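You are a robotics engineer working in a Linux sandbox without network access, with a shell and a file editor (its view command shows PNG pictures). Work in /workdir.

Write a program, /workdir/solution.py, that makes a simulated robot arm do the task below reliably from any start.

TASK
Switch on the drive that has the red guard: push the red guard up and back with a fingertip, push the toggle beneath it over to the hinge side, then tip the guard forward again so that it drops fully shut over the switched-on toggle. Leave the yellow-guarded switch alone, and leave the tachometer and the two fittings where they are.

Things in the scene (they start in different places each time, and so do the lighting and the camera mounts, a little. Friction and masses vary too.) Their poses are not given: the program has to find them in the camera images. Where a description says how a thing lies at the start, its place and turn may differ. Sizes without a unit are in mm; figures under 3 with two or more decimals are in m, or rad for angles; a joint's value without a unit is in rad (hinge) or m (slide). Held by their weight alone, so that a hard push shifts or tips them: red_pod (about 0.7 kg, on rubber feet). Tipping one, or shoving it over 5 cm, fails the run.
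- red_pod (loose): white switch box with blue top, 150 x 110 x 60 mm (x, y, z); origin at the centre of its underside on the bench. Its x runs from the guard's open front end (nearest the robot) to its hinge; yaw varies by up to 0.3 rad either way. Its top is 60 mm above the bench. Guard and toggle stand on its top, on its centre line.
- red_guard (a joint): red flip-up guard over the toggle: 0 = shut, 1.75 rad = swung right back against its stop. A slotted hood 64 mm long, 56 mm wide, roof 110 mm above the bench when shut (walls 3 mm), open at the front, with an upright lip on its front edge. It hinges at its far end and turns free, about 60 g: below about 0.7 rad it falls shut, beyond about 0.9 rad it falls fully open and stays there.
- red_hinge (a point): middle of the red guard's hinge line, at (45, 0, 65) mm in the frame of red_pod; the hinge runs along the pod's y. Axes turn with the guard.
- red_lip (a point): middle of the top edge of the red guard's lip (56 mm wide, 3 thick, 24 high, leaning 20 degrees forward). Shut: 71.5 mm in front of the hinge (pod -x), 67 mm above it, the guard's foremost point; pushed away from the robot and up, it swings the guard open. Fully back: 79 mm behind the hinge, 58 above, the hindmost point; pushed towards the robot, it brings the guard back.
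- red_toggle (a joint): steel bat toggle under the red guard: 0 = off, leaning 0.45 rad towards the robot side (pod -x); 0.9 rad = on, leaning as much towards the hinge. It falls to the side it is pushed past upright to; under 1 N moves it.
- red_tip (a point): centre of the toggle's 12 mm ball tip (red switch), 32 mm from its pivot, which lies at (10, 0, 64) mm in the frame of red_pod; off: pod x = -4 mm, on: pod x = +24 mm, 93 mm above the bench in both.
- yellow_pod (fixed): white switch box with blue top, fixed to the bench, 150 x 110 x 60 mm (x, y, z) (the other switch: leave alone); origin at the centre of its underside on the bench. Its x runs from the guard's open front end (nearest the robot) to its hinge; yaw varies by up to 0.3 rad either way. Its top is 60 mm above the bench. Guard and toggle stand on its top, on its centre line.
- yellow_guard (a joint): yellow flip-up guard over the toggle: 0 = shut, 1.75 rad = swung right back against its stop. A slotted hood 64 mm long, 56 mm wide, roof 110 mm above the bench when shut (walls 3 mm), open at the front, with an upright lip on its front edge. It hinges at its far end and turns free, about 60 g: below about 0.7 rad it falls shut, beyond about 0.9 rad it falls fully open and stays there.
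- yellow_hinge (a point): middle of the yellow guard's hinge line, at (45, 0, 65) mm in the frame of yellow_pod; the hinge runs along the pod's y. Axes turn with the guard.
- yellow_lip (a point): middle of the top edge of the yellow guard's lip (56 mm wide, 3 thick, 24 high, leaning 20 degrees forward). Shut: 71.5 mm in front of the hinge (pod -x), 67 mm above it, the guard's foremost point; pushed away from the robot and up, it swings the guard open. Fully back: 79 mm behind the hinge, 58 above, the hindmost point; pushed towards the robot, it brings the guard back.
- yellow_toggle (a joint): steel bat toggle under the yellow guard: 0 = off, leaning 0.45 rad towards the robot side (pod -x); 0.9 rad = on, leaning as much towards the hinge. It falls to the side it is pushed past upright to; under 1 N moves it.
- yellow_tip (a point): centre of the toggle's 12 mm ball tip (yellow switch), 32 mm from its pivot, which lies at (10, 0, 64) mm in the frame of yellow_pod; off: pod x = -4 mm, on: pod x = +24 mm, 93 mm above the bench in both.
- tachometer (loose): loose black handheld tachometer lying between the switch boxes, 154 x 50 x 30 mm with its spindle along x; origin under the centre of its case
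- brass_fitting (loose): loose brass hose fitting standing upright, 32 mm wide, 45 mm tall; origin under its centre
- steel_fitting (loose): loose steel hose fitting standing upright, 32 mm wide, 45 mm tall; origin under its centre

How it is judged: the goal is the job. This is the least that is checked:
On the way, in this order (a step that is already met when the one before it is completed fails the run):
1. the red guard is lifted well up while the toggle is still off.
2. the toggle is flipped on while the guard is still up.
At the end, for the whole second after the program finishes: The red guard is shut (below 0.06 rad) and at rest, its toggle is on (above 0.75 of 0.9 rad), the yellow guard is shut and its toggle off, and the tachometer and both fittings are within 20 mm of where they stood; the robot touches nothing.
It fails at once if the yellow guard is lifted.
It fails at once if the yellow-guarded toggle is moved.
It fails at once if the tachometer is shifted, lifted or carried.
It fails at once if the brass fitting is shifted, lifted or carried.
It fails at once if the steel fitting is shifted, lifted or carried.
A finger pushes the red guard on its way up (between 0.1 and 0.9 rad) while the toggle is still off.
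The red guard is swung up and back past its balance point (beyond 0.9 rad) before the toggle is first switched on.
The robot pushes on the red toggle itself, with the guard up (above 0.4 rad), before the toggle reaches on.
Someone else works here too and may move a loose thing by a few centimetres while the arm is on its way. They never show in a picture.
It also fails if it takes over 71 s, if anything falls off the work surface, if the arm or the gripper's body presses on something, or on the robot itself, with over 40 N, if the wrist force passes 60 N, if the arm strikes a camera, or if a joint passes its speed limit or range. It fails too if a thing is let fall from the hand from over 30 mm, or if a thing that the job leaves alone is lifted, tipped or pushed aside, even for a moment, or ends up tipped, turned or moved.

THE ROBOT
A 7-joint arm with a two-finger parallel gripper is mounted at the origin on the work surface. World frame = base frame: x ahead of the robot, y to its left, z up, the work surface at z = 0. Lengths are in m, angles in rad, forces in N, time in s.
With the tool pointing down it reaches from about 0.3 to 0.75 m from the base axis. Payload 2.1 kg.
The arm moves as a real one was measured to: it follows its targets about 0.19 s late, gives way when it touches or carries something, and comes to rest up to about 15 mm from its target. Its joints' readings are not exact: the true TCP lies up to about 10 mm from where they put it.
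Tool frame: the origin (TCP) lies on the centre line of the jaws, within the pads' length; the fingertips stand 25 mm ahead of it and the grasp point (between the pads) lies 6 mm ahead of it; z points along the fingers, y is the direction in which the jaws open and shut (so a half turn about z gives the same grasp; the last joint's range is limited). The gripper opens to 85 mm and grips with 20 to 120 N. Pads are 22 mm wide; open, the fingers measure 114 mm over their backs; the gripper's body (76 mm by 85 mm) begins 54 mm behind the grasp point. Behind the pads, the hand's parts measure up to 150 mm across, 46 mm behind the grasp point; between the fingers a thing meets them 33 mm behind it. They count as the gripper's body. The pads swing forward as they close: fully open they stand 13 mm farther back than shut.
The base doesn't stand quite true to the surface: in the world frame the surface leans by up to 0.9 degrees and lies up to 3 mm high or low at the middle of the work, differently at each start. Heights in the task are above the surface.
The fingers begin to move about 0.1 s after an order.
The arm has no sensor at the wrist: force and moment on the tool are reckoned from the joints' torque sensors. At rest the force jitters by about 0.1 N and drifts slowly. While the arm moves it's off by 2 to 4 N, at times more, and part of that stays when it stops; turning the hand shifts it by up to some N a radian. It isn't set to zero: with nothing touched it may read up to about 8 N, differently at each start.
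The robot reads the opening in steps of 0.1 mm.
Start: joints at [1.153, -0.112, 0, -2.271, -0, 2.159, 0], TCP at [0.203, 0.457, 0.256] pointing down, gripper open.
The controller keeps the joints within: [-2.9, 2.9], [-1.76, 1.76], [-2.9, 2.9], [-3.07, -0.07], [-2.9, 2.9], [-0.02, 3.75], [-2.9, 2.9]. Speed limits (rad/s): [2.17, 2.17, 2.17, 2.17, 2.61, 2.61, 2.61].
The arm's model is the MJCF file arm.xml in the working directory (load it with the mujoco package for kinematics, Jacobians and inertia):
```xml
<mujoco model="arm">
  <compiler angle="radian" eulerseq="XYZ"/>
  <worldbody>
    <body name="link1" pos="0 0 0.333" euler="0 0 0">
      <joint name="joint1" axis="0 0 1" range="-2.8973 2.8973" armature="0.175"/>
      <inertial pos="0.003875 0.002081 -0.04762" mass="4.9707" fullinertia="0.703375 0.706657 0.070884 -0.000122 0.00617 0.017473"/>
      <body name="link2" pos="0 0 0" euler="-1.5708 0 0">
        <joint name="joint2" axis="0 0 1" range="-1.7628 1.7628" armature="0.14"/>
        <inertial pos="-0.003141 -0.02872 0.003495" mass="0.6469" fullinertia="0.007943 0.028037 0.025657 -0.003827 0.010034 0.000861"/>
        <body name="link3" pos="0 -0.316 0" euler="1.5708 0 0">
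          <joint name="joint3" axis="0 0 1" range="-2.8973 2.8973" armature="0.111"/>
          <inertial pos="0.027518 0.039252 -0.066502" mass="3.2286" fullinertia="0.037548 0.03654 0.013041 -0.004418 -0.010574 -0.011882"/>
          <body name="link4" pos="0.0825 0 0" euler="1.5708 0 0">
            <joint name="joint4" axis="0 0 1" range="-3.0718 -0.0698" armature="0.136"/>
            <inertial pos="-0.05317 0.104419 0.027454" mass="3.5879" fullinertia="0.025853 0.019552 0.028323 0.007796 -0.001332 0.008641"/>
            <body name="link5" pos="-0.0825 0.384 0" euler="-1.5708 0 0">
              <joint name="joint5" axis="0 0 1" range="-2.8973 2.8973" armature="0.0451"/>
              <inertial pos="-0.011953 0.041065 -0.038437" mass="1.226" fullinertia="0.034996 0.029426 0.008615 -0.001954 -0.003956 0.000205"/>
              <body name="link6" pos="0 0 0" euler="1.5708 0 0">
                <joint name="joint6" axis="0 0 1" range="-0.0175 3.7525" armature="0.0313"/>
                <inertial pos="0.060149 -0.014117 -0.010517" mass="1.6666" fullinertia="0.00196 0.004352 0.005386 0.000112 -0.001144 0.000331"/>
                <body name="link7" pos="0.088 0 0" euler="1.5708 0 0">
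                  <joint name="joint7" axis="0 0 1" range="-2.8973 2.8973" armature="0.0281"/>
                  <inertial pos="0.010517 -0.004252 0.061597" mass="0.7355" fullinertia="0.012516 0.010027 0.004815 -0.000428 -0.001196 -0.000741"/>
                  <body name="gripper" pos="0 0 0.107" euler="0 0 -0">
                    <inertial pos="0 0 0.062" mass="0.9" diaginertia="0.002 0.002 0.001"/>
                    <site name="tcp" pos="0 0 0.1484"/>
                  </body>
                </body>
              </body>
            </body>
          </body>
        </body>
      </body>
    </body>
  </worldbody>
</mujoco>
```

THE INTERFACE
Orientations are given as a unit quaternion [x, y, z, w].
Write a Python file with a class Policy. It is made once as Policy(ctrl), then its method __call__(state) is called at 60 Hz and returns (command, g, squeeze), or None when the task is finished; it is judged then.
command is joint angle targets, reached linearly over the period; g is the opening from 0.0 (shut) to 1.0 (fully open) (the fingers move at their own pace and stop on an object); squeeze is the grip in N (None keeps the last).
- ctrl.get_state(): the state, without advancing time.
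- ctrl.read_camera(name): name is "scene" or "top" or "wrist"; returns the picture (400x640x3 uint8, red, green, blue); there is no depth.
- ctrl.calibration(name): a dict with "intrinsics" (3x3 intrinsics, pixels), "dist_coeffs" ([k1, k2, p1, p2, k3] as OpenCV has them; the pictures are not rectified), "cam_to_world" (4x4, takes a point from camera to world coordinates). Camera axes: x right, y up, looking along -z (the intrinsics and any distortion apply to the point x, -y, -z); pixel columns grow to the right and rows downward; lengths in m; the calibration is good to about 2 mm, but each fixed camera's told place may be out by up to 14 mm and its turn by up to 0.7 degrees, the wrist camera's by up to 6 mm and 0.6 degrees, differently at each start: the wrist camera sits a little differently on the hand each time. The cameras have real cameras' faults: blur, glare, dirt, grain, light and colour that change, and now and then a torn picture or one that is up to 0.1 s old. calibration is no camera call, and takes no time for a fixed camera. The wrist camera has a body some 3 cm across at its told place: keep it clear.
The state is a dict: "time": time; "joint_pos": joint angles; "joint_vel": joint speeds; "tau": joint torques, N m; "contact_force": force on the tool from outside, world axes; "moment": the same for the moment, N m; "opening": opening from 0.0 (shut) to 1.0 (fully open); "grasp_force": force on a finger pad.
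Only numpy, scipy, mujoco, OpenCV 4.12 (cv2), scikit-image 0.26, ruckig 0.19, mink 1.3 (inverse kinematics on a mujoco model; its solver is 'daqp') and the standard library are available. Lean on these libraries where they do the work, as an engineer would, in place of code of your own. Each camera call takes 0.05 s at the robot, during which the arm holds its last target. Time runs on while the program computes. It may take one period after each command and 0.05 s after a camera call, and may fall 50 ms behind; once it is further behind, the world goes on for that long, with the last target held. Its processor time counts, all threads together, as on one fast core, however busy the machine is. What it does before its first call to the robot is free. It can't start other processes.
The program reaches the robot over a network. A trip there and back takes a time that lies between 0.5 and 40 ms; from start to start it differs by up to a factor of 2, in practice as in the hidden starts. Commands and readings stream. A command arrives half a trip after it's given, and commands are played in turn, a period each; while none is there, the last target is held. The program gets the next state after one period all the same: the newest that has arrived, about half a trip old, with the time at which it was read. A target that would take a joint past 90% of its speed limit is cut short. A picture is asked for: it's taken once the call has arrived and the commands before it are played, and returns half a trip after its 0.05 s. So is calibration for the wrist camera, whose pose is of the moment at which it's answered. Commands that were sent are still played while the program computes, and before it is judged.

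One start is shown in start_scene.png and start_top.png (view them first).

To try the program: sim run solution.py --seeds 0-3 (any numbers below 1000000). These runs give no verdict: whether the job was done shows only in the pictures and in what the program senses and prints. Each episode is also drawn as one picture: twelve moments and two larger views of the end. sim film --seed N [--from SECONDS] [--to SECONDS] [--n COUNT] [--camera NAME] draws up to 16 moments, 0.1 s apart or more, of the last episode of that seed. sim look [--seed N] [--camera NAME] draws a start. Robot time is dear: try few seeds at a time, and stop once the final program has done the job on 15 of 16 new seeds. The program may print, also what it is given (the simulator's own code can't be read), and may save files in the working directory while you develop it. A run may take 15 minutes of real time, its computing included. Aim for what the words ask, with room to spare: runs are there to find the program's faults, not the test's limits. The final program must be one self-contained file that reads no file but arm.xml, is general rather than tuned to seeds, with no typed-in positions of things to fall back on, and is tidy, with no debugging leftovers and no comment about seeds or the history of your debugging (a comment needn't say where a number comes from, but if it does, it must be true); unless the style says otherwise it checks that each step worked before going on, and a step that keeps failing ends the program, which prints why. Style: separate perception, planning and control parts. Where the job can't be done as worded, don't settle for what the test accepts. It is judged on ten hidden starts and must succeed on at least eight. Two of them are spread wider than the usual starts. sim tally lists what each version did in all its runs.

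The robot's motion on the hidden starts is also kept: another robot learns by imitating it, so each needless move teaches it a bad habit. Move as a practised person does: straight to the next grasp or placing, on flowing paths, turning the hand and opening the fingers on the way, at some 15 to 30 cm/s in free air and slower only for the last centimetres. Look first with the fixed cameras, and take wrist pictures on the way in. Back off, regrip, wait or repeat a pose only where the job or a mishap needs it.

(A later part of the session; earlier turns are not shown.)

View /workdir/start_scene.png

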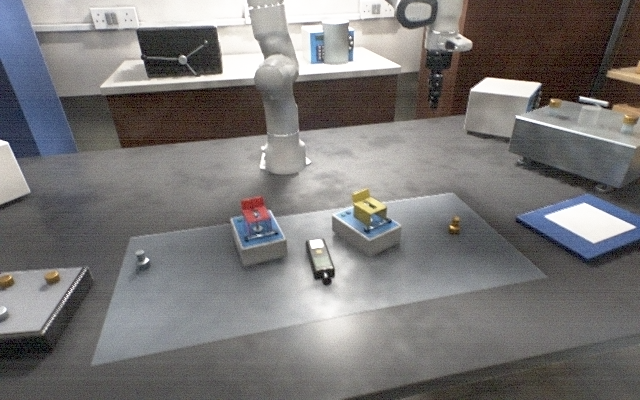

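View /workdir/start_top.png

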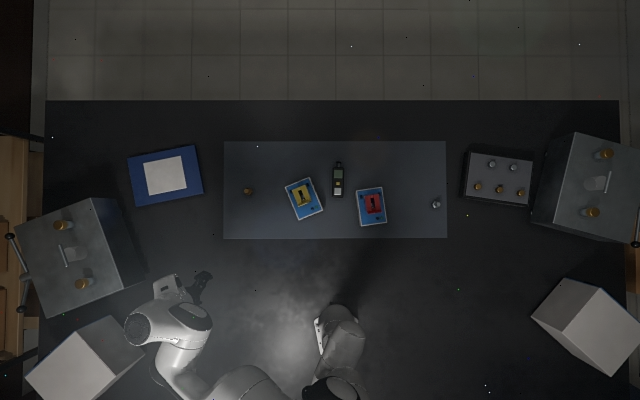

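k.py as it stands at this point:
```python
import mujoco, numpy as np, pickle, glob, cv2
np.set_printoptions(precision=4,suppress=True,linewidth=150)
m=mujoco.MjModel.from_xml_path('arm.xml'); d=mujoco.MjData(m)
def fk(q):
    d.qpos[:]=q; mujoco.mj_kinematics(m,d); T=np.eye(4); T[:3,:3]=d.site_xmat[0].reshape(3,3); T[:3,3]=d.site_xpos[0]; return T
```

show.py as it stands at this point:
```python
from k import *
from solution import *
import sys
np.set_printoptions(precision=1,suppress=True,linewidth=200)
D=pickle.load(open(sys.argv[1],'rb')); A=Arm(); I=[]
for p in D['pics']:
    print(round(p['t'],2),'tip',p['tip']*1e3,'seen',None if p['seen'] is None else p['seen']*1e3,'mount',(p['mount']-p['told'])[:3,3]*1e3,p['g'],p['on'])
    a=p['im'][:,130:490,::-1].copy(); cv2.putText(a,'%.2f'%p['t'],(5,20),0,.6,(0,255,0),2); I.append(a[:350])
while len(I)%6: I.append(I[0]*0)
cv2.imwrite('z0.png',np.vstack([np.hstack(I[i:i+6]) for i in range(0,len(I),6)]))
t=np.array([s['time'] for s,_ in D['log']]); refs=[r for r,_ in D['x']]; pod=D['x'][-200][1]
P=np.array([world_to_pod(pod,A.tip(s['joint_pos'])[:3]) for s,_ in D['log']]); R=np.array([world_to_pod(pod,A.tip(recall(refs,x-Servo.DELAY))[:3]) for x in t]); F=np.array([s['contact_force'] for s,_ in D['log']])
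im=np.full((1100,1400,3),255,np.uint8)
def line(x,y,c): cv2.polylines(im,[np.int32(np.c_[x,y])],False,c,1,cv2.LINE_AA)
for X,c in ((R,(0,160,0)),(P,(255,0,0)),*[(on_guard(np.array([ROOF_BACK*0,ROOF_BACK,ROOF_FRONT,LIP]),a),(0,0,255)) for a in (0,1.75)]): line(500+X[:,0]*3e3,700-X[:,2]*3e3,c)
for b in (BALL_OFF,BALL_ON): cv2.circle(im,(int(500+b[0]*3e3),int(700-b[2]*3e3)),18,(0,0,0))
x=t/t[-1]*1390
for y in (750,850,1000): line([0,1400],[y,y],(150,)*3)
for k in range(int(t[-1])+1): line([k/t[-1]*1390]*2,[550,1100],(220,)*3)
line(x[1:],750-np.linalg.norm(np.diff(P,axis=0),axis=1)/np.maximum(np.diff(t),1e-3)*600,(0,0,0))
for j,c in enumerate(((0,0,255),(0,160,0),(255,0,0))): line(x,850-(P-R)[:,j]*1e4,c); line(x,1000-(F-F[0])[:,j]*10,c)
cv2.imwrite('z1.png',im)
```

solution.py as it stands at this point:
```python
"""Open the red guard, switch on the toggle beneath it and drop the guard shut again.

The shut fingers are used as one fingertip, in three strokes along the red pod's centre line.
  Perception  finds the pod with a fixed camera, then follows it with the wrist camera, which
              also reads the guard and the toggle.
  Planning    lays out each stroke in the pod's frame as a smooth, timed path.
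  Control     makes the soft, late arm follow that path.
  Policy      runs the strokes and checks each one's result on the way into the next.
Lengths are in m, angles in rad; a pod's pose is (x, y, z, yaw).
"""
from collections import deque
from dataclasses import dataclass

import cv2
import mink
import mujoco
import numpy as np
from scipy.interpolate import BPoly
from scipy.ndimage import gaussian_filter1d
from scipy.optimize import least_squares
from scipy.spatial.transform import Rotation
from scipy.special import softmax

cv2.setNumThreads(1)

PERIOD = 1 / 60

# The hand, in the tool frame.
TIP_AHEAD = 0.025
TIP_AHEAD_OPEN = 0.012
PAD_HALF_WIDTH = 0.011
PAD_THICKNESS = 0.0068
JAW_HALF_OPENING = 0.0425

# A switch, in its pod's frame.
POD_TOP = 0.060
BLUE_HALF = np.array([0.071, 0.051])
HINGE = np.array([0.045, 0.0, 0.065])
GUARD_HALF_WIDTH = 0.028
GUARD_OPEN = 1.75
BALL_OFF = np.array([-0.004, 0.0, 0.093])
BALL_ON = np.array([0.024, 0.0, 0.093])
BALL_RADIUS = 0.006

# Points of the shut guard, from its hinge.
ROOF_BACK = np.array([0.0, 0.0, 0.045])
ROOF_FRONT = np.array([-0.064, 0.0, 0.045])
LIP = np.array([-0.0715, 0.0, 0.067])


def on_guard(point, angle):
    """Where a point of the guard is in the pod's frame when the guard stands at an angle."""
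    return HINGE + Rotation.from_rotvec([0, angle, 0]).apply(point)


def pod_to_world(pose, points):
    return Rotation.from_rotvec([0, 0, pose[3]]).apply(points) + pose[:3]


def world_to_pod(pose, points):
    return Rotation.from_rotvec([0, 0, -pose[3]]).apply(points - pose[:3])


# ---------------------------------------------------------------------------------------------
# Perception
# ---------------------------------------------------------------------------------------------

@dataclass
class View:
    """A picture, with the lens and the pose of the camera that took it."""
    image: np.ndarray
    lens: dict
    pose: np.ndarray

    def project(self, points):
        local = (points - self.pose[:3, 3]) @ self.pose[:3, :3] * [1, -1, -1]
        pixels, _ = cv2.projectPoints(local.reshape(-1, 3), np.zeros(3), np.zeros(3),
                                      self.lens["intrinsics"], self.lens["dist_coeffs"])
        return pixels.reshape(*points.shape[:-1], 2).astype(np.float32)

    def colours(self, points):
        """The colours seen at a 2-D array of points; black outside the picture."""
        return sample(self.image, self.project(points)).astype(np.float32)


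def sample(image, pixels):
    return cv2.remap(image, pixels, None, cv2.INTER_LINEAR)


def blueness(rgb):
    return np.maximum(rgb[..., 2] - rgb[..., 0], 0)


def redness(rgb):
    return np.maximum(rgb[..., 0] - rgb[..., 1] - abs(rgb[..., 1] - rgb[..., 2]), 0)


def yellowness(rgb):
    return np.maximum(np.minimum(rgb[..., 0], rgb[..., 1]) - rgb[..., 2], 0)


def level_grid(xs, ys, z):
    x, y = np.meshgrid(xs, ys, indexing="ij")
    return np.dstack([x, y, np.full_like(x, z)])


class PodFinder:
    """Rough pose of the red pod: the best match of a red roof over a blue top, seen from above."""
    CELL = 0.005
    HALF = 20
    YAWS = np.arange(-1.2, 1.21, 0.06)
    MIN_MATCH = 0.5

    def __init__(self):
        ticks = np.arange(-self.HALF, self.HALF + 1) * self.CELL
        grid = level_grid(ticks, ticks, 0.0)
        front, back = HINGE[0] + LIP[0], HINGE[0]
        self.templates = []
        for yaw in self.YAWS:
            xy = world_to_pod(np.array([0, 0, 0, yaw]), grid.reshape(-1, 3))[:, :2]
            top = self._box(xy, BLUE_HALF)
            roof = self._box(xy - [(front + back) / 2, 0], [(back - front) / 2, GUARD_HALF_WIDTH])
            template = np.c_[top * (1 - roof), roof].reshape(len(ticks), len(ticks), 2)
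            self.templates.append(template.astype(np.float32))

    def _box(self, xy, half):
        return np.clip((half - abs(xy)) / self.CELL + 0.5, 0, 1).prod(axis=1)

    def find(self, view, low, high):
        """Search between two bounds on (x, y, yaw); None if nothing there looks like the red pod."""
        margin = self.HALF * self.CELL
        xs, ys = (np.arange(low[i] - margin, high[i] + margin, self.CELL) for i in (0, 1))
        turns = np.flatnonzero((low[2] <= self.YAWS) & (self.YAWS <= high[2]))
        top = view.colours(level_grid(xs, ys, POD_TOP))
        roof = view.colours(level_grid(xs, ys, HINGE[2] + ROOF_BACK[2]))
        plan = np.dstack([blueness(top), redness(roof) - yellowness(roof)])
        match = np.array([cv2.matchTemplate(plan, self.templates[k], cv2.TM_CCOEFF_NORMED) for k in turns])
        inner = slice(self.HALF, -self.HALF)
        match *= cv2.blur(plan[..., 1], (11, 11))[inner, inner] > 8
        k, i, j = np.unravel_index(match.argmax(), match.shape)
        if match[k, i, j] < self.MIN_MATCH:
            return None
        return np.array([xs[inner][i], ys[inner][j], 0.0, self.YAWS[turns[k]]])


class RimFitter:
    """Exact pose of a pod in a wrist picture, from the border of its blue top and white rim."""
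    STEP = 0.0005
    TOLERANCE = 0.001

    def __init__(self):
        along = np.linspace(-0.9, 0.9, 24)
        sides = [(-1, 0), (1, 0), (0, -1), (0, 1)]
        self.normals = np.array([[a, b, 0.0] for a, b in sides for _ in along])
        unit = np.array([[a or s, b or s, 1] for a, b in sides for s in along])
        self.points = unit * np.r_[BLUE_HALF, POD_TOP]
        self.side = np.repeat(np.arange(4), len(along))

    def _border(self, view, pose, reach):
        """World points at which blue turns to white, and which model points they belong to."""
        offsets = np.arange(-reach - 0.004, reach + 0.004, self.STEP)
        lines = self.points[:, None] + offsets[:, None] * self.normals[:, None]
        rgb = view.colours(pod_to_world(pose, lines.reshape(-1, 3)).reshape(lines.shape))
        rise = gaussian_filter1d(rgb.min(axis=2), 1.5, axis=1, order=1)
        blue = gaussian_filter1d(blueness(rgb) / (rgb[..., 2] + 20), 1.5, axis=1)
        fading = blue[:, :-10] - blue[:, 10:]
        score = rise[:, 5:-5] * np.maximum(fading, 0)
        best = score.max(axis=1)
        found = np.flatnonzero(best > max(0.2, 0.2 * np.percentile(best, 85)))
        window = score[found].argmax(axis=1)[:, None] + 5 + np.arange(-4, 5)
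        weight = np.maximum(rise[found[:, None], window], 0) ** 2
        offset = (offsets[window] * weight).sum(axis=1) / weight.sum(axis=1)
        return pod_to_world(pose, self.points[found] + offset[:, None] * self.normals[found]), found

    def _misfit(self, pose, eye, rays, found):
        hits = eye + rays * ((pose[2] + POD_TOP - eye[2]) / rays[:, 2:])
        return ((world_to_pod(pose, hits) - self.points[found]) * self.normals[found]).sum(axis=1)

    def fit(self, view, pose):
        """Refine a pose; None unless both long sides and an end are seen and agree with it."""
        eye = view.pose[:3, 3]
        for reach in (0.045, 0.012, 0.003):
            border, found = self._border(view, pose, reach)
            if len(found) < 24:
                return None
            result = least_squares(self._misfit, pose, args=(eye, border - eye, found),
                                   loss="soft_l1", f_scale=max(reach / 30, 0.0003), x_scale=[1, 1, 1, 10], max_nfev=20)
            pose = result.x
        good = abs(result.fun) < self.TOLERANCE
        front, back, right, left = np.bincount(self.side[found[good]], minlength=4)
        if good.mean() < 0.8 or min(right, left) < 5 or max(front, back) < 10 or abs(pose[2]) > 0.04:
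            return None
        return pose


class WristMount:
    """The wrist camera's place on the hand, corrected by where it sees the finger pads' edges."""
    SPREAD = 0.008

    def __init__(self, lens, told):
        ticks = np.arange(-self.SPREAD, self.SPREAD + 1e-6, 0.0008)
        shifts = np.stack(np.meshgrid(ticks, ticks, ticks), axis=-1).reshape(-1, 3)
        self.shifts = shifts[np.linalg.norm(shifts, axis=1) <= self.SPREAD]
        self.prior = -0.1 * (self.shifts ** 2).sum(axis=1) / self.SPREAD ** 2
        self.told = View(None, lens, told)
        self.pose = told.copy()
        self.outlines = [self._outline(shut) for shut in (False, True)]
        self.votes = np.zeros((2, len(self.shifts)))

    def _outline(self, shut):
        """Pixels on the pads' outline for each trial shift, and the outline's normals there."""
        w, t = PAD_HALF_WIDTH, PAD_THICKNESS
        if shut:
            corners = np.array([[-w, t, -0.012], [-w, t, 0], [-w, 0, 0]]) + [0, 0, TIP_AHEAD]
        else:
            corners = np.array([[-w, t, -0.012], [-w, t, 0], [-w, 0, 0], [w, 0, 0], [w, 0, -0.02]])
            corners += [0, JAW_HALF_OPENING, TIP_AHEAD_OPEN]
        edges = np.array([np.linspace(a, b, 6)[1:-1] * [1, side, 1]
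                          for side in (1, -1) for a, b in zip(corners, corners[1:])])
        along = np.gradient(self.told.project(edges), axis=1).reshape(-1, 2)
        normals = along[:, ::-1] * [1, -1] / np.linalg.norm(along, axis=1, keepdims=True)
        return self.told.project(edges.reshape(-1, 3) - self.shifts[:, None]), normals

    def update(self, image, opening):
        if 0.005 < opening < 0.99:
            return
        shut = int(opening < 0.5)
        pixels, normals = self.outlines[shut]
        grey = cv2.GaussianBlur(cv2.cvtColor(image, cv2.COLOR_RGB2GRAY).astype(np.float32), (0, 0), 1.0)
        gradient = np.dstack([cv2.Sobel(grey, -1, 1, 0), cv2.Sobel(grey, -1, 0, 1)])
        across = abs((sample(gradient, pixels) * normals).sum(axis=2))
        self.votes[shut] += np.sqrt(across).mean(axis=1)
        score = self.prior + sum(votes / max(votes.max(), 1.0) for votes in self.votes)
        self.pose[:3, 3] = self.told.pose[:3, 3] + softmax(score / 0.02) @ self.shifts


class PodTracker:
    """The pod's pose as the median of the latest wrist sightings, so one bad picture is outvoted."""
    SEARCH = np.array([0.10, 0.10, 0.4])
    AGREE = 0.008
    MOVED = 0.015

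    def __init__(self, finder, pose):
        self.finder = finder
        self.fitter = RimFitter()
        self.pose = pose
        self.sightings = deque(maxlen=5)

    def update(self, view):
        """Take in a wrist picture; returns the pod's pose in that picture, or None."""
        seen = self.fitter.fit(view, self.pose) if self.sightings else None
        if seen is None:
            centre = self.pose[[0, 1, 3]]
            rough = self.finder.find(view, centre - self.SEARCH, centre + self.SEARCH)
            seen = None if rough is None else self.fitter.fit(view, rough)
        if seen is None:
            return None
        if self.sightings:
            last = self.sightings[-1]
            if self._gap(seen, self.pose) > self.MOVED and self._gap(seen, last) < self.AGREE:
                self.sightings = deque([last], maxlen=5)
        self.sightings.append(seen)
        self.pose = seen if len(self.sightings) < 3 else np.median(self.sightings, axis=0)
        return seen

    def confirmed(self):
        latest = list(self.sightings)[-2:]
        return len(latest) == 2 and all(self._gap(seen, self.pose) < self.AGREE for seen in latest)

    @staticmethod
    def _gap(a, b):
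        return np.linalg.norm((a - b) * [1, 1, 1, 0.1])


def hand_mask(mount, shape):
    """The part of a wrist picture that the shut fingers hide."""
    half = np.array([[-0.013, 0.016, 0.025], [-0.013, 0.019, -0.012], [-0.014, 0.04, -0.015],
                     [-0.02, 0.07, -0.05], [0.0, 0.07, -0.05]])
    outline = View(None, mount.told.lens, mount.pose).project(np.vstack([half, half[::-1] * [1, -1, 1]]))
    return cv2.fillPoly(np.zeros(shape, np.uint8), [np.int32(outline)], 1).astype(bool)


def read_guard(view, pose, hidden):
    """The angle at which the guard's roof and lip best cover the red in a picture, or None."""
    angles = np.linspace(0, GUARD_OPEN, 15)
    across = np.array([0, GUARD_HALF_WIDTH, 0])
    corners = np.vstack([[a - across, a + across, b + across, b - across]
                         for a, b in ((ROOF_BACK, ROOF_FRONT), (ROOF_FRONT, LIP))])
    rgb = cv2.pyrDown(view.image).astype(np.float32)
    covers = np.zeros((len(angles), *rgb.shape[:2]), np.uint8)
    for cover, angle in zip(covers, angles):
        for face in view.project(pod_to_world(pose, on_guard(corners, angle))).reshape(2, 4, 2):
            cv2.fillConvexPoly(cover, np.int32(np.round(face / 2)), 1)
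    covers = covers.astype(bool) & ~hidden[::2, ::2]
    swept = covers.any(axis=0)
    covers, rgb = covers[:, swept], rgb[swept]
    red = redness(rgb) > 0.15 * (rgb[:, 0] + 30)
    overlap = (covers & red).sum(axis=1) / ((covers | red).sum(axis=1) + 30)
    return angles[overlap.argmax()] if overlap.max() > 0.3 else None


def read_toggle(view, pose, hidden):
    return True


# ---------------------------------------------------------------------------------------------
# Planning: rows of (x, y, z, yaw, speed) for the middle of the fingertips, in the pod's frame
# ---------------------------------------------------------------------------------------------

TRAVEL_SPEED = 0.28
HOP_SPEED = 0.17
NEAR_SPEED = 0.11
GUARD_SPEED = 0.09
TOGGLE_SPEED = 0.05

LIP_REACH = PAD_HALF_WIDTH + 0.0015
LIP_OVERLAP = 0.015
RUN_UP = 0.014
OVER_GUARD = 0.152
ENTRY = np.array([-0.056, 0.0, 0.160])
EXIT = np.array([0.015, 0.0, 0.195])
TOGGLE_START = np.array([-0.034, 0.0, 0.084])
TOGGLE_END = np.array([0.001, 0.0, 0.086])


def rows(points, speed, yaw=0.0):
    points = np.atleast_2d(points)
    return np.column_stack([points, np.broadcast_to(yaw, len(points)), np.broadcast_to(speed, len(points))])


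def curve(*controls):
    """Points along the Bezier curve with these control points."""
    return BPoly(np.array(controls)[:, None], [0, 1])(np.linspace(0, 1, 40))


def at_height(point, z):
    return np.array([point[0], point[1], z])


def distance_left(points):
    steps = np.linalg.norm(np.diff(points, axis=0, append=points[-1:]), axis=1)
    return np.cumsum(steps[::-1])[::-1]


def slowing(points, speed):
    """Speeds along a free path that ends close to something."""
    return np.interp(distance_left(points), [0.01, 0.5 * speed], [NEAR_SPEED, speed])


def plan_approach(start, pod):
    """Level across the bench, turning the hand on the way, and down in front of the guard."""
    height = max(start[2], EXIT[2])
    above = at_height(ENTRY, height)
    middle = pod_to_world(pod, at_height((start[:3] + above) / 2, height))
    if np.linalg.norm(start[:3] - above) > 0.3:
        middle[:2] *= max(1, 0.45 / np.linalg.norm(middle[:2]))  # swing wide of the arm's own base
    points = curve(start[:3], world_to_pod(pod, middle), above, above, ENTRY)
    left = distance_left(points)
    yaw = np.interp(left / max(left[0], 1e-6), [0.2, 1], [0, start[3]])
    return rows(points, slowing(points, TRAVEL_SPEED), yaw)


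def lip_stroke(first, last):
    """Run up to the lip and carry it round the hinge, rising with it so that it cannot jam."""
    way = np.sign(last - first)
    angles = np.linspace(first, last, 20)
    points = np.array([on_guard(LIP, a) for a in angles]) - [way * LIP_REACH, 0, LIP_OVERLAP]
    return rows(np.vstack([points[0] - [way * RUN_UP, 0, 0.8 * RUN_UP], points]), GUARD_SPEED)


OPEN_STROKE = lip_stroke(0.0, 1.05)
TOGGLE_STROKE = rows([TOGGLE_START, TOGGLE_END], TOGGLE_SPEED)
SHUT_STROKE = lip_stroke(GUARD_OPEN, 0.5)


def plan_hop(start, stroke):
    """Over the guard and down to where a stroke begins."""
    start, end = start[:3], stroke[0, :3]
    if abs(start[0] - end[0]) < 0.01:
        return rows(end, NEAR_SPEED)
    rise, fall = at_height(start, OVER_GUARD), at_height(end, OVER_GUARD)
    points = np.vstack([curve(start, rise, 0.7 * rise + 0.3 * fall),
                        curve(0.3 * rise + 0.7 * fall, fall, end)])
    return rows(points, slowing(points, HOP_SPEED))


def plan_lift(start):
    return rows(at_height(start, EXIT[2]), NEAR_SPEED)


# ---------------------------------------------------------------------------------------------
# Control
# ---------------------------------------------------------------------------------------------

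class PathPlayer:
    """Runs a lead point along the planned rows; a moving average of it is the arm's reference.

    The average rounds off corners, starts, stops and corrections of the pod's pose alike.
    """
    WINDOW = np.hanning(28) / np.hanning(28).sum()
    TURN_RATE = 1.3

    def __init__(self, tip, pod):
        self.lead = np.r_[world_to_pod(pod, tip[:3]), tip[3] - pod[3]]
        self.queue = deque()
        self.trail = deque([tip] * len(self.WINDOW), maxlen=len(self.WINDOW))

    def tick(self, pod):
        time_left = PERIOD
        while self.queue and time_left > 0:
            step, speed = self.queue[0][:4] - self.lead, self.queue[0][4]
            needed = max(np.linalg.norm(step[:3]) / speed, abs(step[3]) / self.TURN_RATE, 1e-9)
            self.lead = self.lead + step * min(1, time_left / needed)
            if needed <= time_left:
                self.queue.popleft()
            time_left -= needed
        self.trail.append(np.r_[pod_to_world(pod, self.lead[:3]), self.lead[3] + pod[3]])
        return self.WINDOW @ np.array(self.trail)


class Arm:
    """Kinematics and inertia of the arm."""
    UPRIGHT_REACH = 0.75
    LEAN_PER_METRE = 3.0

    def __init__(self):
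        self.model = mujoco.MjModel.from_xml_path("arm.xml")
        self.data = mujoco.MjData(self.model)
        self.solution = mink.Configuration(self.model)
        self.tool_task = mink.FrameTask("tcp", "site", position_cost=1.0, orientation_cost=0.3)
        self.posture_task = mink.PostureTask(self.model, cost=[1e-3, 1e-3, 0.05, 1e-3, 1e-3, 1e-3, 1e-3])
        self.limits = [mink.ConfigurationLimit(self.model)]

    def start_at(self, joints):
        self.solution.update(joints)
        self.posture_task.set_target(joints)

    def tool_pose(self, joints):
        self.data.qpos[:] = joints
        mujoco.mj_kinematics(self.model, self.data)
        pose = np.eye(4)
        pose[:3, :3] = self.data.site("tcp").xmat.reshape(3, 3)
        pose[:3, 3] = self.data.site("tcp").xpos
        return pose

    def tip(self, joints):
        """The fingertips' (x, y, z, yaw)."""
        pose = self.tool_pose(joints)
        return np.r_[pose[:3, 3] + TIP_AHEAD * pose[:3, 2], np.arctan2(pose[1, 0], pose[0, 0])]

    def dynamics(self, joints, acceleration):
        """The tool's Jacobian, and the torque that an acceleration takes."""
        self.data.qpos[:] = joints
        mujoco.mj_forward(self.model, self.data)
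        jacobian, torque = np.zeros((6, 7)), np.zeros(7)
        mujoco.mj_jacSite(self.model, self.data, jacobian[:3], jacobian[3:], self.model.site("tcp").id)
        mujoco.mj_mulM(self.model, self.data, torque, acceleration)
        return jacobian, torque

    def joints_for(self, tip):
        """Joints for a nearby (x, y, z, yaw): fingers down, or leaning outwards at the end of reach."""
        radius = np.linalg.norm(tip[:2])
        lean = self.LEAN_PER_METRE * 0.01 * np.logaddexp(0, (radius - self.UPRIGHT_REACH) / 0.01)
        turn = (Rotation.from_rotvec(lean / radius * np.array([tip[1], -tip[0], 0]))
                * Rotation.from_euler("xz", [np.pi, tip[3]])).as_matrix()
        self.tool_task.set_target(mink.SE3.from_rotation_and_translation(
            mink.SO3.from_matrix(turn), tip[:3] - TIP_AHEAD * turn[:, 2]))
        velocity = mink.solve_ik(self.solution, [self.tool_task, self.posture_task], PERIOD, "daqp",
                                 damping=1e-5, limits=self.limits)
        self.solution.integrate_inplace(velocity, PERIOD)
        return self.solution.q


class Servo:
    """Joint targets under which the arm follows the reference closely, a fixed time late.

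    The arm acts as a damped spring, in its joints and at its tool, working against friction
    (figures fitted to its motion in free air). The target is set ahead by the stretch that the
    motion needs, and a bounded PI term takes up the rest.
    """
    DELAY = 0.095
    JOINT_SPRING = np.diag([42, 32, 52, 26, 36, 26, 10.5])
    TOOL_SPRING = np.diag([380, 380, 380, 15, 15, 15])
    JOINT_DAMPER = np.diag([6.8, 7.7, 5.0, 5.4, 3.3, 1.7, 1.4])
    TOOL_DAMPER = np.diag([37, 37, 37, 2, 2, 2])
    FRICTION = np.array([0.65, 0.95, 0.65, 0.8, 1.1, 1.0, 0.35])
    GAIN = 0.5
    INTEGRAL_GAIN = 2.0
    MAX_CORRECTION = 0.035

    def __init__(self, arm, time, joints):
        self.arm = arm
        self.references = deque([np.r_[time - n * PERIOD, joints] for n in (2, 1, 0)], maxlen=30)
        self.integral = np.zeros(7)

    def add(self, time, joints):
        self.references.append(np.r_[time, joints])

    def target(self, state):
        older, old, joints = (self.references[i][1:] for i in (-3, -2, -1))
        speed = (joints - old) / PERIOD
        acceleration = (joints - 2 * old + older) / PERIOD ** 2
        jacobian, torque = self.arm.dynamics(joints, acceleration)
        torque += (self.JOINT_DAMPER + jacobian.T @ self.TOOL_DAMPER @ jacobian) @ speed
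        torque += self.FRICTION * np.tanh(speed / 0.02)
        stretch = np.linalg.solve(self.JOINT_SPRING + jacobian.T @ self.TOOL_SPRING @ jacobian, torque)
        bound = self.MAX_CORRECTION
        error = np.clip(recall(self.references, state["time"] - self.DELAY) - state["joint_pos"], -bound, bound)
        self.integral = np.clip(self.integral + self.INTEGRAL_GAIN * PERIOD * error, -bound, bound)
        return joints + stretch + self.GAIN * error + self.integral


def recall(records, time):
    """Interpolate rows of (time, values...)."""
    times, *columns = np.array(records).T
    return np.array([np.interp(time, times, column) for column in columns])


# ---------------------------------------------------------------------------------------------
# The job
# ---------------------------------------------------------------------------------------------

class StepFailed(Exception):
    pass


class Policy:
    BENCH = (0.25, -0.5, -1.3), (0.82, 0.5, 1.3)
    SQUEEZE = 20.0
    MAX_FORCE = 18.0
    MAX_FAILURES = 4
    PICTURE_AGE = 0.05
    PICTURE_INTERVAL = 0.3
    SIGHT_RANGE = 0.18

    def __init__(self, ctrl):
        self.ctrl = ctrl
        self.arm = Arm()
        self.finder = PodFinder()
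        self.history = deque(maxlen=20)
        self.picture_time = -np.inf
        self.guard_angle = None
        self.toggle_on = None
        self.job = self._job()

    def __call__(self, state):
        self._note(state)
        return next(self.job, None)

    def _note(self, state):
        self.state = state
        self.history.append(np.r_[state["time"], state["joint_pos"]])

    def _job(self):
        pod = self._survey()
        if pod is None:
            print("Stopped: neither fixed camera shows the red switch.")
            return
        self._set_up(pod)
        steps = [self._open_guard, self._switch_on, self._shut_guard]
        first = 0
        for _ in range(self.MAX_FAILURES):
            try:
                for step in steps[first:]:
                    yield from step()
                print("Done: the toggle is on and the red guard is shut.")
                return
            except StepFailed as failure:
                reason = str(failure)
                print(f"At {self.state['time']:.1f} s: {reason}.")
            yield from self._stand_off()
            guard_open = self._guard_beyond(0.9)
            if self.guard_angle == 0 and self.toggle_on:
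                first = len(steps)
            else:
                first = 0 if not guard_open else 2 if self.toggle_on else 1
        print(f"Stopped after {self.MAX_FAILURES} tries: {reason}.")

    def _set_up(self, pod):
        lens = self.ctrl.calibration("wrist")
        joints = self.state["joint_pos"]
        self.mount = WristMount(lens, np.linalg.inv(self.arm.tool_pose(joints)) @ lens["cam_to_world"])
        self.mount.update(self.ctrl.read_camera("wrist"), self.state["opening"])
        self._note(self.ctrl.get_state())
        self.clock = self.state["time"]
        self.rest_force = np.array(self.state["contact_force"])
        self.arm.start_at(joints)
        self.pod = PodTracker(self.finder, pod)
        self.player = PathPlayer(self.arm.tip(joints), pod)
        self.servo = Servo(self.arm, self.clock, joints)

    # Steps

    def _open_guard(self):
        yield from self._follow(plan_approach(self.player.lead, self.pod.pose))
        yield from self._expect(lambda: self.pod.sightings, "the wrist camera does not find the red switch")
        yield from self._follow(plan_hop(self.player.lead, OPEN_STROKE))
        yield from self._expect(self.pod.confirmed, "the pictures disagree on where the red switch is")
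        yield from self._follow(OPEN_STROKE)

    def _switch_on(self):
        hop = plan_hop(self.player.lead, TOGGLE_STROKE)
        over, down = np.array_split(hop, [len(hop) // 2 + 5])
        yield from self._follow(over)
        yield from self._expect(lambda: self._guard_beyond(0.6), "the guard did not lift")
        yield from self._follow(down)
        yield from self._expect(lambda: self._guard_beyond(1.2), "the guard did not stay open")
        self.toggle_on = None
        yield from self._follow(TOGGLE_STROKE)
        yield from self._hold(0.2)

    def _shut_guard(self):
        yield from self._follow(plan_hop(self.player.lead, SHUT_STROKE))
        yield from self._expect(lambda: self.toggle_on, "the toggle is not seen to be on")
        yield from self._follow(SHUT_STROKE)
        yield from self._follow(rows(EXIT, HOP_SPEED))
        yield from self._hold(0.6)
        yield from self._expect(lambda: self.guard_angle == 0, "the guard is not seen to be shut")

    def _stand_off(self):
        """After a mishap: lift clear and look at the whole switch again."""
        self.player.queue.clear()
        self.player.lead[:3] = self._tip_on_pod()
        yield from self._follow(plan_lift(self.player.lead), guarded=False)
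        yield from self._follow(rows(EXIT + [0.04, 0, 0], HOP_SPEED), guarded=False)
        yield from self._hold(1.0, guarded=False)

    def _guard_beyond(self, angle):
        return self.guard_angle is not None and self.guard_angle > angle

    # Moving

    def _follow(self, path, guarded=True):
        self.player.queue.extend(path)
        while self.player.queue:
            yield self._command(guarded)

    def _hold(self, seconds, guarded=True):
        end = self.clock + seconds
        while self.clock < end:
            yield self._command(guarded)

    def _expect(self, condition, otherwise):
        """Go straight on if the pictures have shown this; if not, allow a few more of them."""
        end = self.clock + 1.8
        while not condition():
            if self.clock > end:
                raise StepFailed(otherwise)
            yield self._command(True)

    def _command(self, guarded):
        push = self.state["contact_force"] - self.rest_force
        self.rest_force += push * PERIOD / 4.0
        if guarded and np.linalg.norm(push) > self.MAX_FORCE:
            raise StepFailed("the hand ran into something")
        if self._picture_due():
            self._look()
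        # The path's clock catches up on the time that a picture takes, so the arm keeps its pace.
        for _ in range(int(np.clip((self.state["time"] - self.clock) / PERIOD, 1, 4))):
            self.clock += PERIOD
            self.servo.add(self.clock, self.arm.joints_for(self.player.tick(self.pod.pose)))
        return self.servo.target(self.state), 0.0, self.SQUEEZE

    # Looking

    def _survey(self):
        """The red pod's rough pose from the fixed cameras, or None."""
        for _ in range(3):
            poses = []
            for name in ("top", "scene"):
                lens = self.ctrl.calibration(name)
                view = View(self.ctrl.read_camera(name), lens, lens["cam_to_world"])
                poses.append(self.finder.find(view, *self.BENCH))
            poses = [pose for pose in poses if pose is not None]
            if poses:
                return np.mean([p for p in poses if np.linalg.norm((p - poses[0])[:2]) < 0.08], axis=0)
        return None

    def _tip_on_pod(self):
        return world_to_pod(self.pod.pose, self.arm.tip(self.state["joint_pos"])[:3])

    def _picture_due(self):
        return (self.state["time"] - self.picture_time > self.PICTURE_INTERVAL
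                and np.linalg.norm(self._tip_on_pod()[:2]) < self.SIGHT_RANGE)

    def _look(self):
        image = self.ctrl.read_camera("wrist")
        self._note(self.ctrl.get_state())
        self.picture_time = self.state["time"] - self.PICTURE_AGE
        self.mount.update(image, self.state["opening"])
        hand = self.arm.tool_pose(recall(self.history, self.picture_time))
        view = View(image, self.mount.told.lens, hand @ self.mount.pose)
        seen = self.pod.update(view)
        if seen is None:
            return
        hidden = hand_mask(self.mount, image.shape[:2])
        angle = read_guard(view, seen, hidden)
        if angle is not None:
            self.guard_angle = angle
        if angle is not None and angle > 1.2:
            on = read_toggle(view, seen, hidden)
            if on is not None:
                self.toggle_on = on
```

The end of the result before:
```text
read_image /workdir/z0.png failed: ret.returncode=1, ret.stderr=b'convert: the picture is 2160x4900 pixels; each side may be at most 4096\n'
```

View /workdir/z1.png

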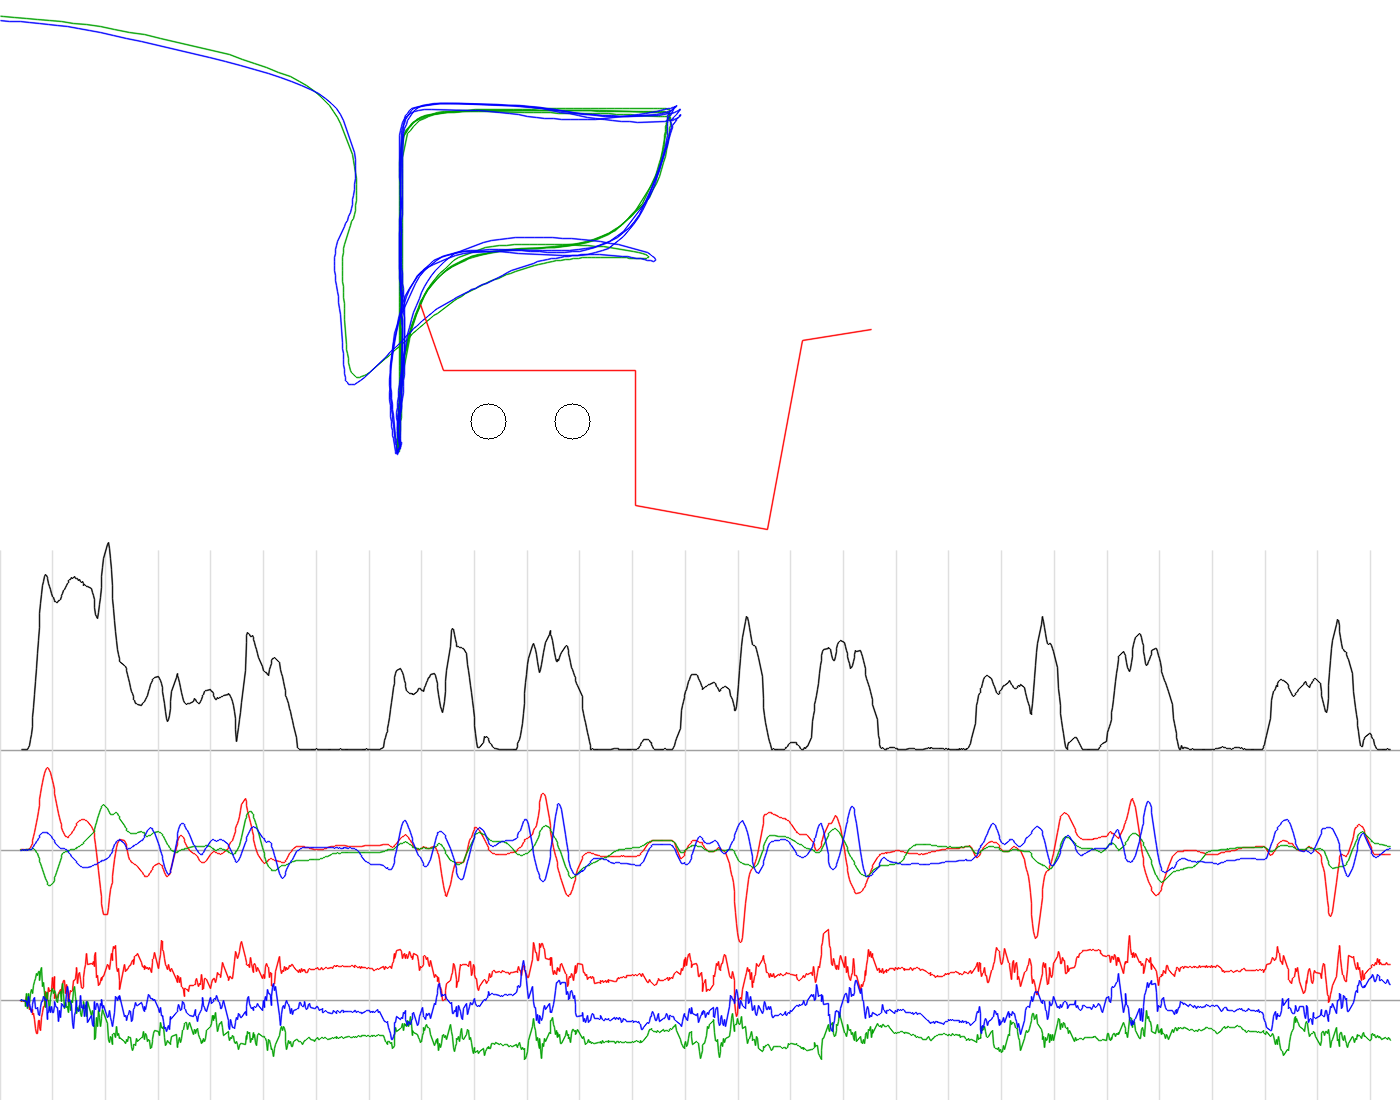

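```bash
cd /workdir; python -c "
from k import *
from solution import *
D=pickle.load(open('data/run_12077.pkl','rb')); I=[]
for i in (2,6,7,8,9,10,12,24):
    p=D['pics'][i]; a=p['im'][...,::-1].copy(); v=View(p['im'],p['lens'],p['hand']@p['mount'])
    class M: pose=p['mount']; told=v
    h=hand_mask(M,a.shape[:2]); a=cv2.resize(a,None,fx=2,fy=2)
    cv2.drawContours(a,[c*2 for c in cv2.findContours(h.astype('uint8'),0,2)[0]],-1,(0,255,0))
    for b in v.project(pod_to_world(p['seen'],np.array([BALL_OFF,BALL_ON]))): cv2.circle(a,tuple(np.int32(b*2+1)),2,(0,255,255),-1)
    I.append(a[:760,360:860])
cv2.imwrite('z0.png',np.vstack([np.hstack(I[:4]),np.hstack(I[4:])]))"
```

View /workdir/z0.png

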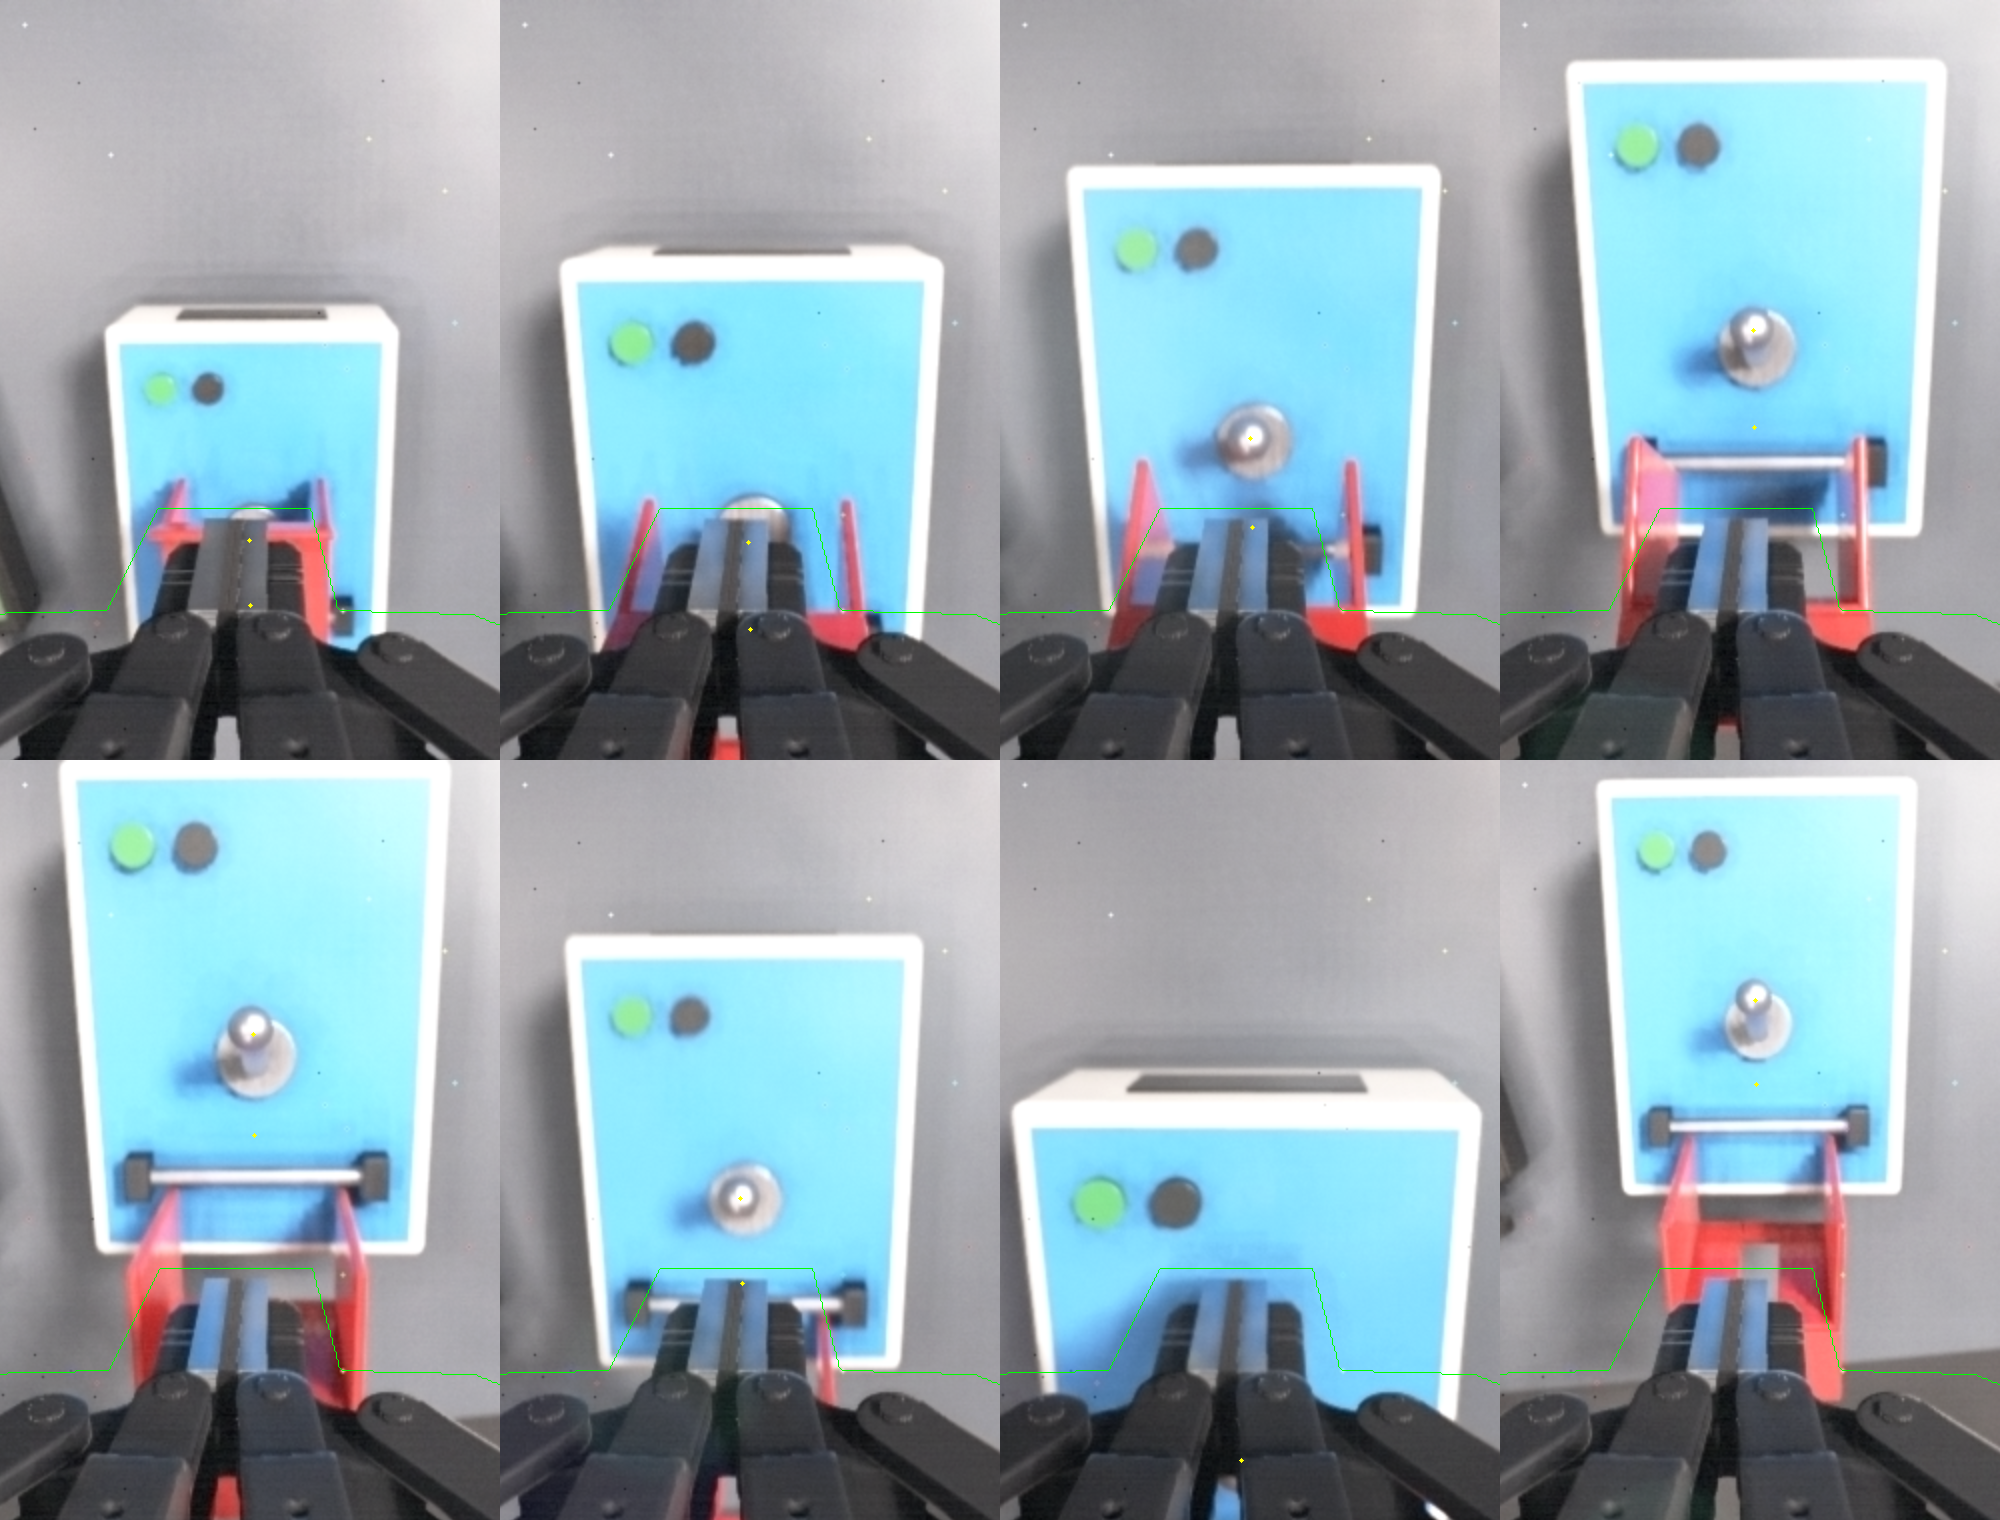

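```bash
cd /workdir; python - <<'E'
s=open('solution.py').read()
a=s.index('def hand_mask'); b=s.index('# ------',a)
s=s[:a]+'''def hand_mask(mount, shape):
    """The part of a wrist picture that the shut fingers hide."""
    half = np.array([[-0.012, 0.008, 0.025], [-0.008, 0.015, 0.025], [-0.012, 0.015, -0.008],
                     [-0.012, 0.018, -0.017], [-0.014, 0.04, -0.016], [-0.02, 0.07, -0.05],
                     [0.0, 0.07, -0.05]])
    outline = View(None, mount.told.lens, mount.pose).project(np.vstack([half, half[::-1] * [1, -1, 1]]))
    return cv2.fillPoly(np.zeros(shape, np.uint8), [np.int32(outline)], 1).astype(bool)


def read_guard(view, pose, hidden):
    """The angle at which the guard's outline best covers the red in a wrist picture, or None."""
    angles = np.linspace(0, GUARD_OPEN, 15)
    across = np.array([0, GUARD_HALF_WIDTH, 0])
    wall = np.array([[0, 0, 0], ROOF_BACK, ROOF_FRONT, ROOF_FRONT - ROOF_BACK])
    corners = np.vstack([wall + side * across for side in (-1, -0.9, 0.9, 1)]
                        + [[a - across, a + across, b + across, b - across]
                           for a, b in ((ROOF_BACK, ROOF_FRONT), (ROOF_FRONT, LIP))])
    rgb = cv2.pyrDown(view.image).astype(np.float32)
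    clear = ~hidden[::2, ::2]
    grey = np.median(rgb[clear][::20], axis=0) + 5
    covers = np.zeros((len(angles), *clear.shape), np.uint8)
    for cover, angle in zip(covers, angles):
        for face in view.project(pod_to_world(pose, on_guard(corners, angle))).reshape(-1, 4, 2):
            cv2.fillConvexPoly(cover, np.int32(np.round(face / 2)), 1)
    swept = covers.any(axis=0) & clear
    covers, rgb = covers[:, swept].astype(bool), rgb[swept] * grey.mean() / grey
    red = rgb[:, 0] - rgb[:, 1] > 0.2 * (rgb[:, 0] + 30)
    overlap = (covers & red).sum(axis=1) / ((covers | red).sum(axis=1) + 30)
    return angles[overlap.argmax()] if overlap.max() > 0.3 else None


def read_toggle(view, pose, hidden):
    """Whether the uncovered toggle is on, or None if a wrist picture cannot tell.

    Of the ball's two places, the one seen clear of the steel collar shows either ball or blue.
    """
    eye = world_to_pod(pose, view.pose[:3, 3])
    balls = np.array([BALL_OFF, BALL_ON])
    behind = eye + (balls - eye) * (POD_TOP - eye[2]) / (BALL_ON[2] - eye[2])
    from_collar = abs(behind[:, 0] - balls[:, 0].mean())
    place = from_collar.argmax()
    ticks = np.linspace(-0.5, 0.5, 5) * BALL_RADIUS
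    patch = level_grid(ticks, ticks, 0.0).reshape(-1, 3)
    plain_blue = [[0, side * 0.04, POD_TOP] for side in (-1, 1)]
    spots = np.array([pod_to_world(pose, patch + centre) for centre in (balls[place], *plain_blue)])
    over_hinge_pin = behind[place, 0] > HINGE[0] - 0.008
    if over_hinge_pin or not sample(np.uint8(~hidden), view.project(spots)).all():
        return None
    rgb = view.colours(spots)
    spot, *plain = np.median(blueness(rgb) / (rgb[..., 2] + 20), axis=1)
    ball_there = spot < 0.6 * np.mean(plain)
    return bool(place) == bool(ball_there)


'''+s[b:]
s=s.replace('''    def update(self, view):
        """Take in a wrist picture; returns the pod's pose in that picture, or None."""''','''    def update(self, view, velocity):
        """Take in a picture from the moving wrist; returns the pod's pose in it, or None."""''')
a=s.index("        if self.sightings:\n            last ="); b=s.index("    def confirmed")
s=s[:a]+'''        self._add(self._without_age(seen, velocity))
        return seen

    def _without_age(self, seen, velocity):
        """A stale picture shows the pod shifted along the hand's motion: take that shift out."""
        if len(self.sightings) < 2:
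            return seen
        age = np.clip((seen - self.pose)[:3] @ velocity / (velocity @ velocity + 1e-6), 0, self.MAX_AGE)
        return seen - np.r_[age * velocity, 0]

    def _add(self, seen):
        if self.sightings:
            last = self.sightings[-1]
            if self._gap(seen, self.pose) > self.MOVED and self._gap(seen, last) < self.AGREE:
                self.sightings = deque([last], maxlen=self.sightings.maxlen)
        self.sightings.append(seen)
        self.pose = seen if len(self.sightings) < 3 else np.median(self.sightings, axis=0)

'''+s[b:]
s=s.replace("    MOVED = 0.015\n","    MOVED = 0.015\n    MAX_AGE = 0.1\n")
s=s.replace('''        hand = self.arm.tool_pose(recall(self.history, self.picture_time))
''','''        hand, before = (self.arm.tool_pose(recall(self.history, self.picture_time - age))
                        for age in (0, PodTracker.MAX_AGE))
''').replace("self.pod.update(view)","self.pod.update(view, (hand - before)[:3, 3] / PodTracker.MAX_AGE)")
s=s.replace("DELAY = 0.095","DELAY = 0.085").replace("TRAVEL_SPEED = 0.28","TRAVEL_SPEED = 0.26")
open('solution.py','w').write(s)
E
cat > re.py.txt <<'E'
from k import *
from solution import *
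import sys,time
for f in sys.argv[1:]:
  D=pickle.load(open(f,'rb')); o=[]
  for p in D['pics'][:34]:
    if p['seen'] is None: o.append('X'); continue
    v=View(p['im'],p['lens'],p['hand']@p['mount'])
    class M: pose=p['mount']; told=v
    h=hand_mask(M,(400,640)); g=read_guard(v,p['seen'],h); t=read_toggle(v,p['seen'],h)
    o.append('%d:%s%s'%(p['tip'][0]*1e3,'-' if g is None else round(g,1),{None:'',True:'N',False:'f'}[t]))
  print(f,' '.join(o))
E
mv re.py.txt reread.py; python reread.py data/run_12077.pkl; sed -i "s/^while len(I)%6/I=I[:36]\nwhile len(I)%6/" show.py
```

```text
data/run_12077.pkl -180:- X -51:0.4 -56:0.2 -54:- -39:- -17:0.4 9:0.6 39:1.1f 38:1.5f -15:1.6 -33:- -33:- -33:- -33:- -33:- -33:- -33:- -32:- -33:- -33:- -11:1.6 42:1.8f 56:1.8f 55:1.8f 55:1.8f 49:1.8f 6:1.6 -33:- -35:- -34:- -34:- -34:- -33:-
```

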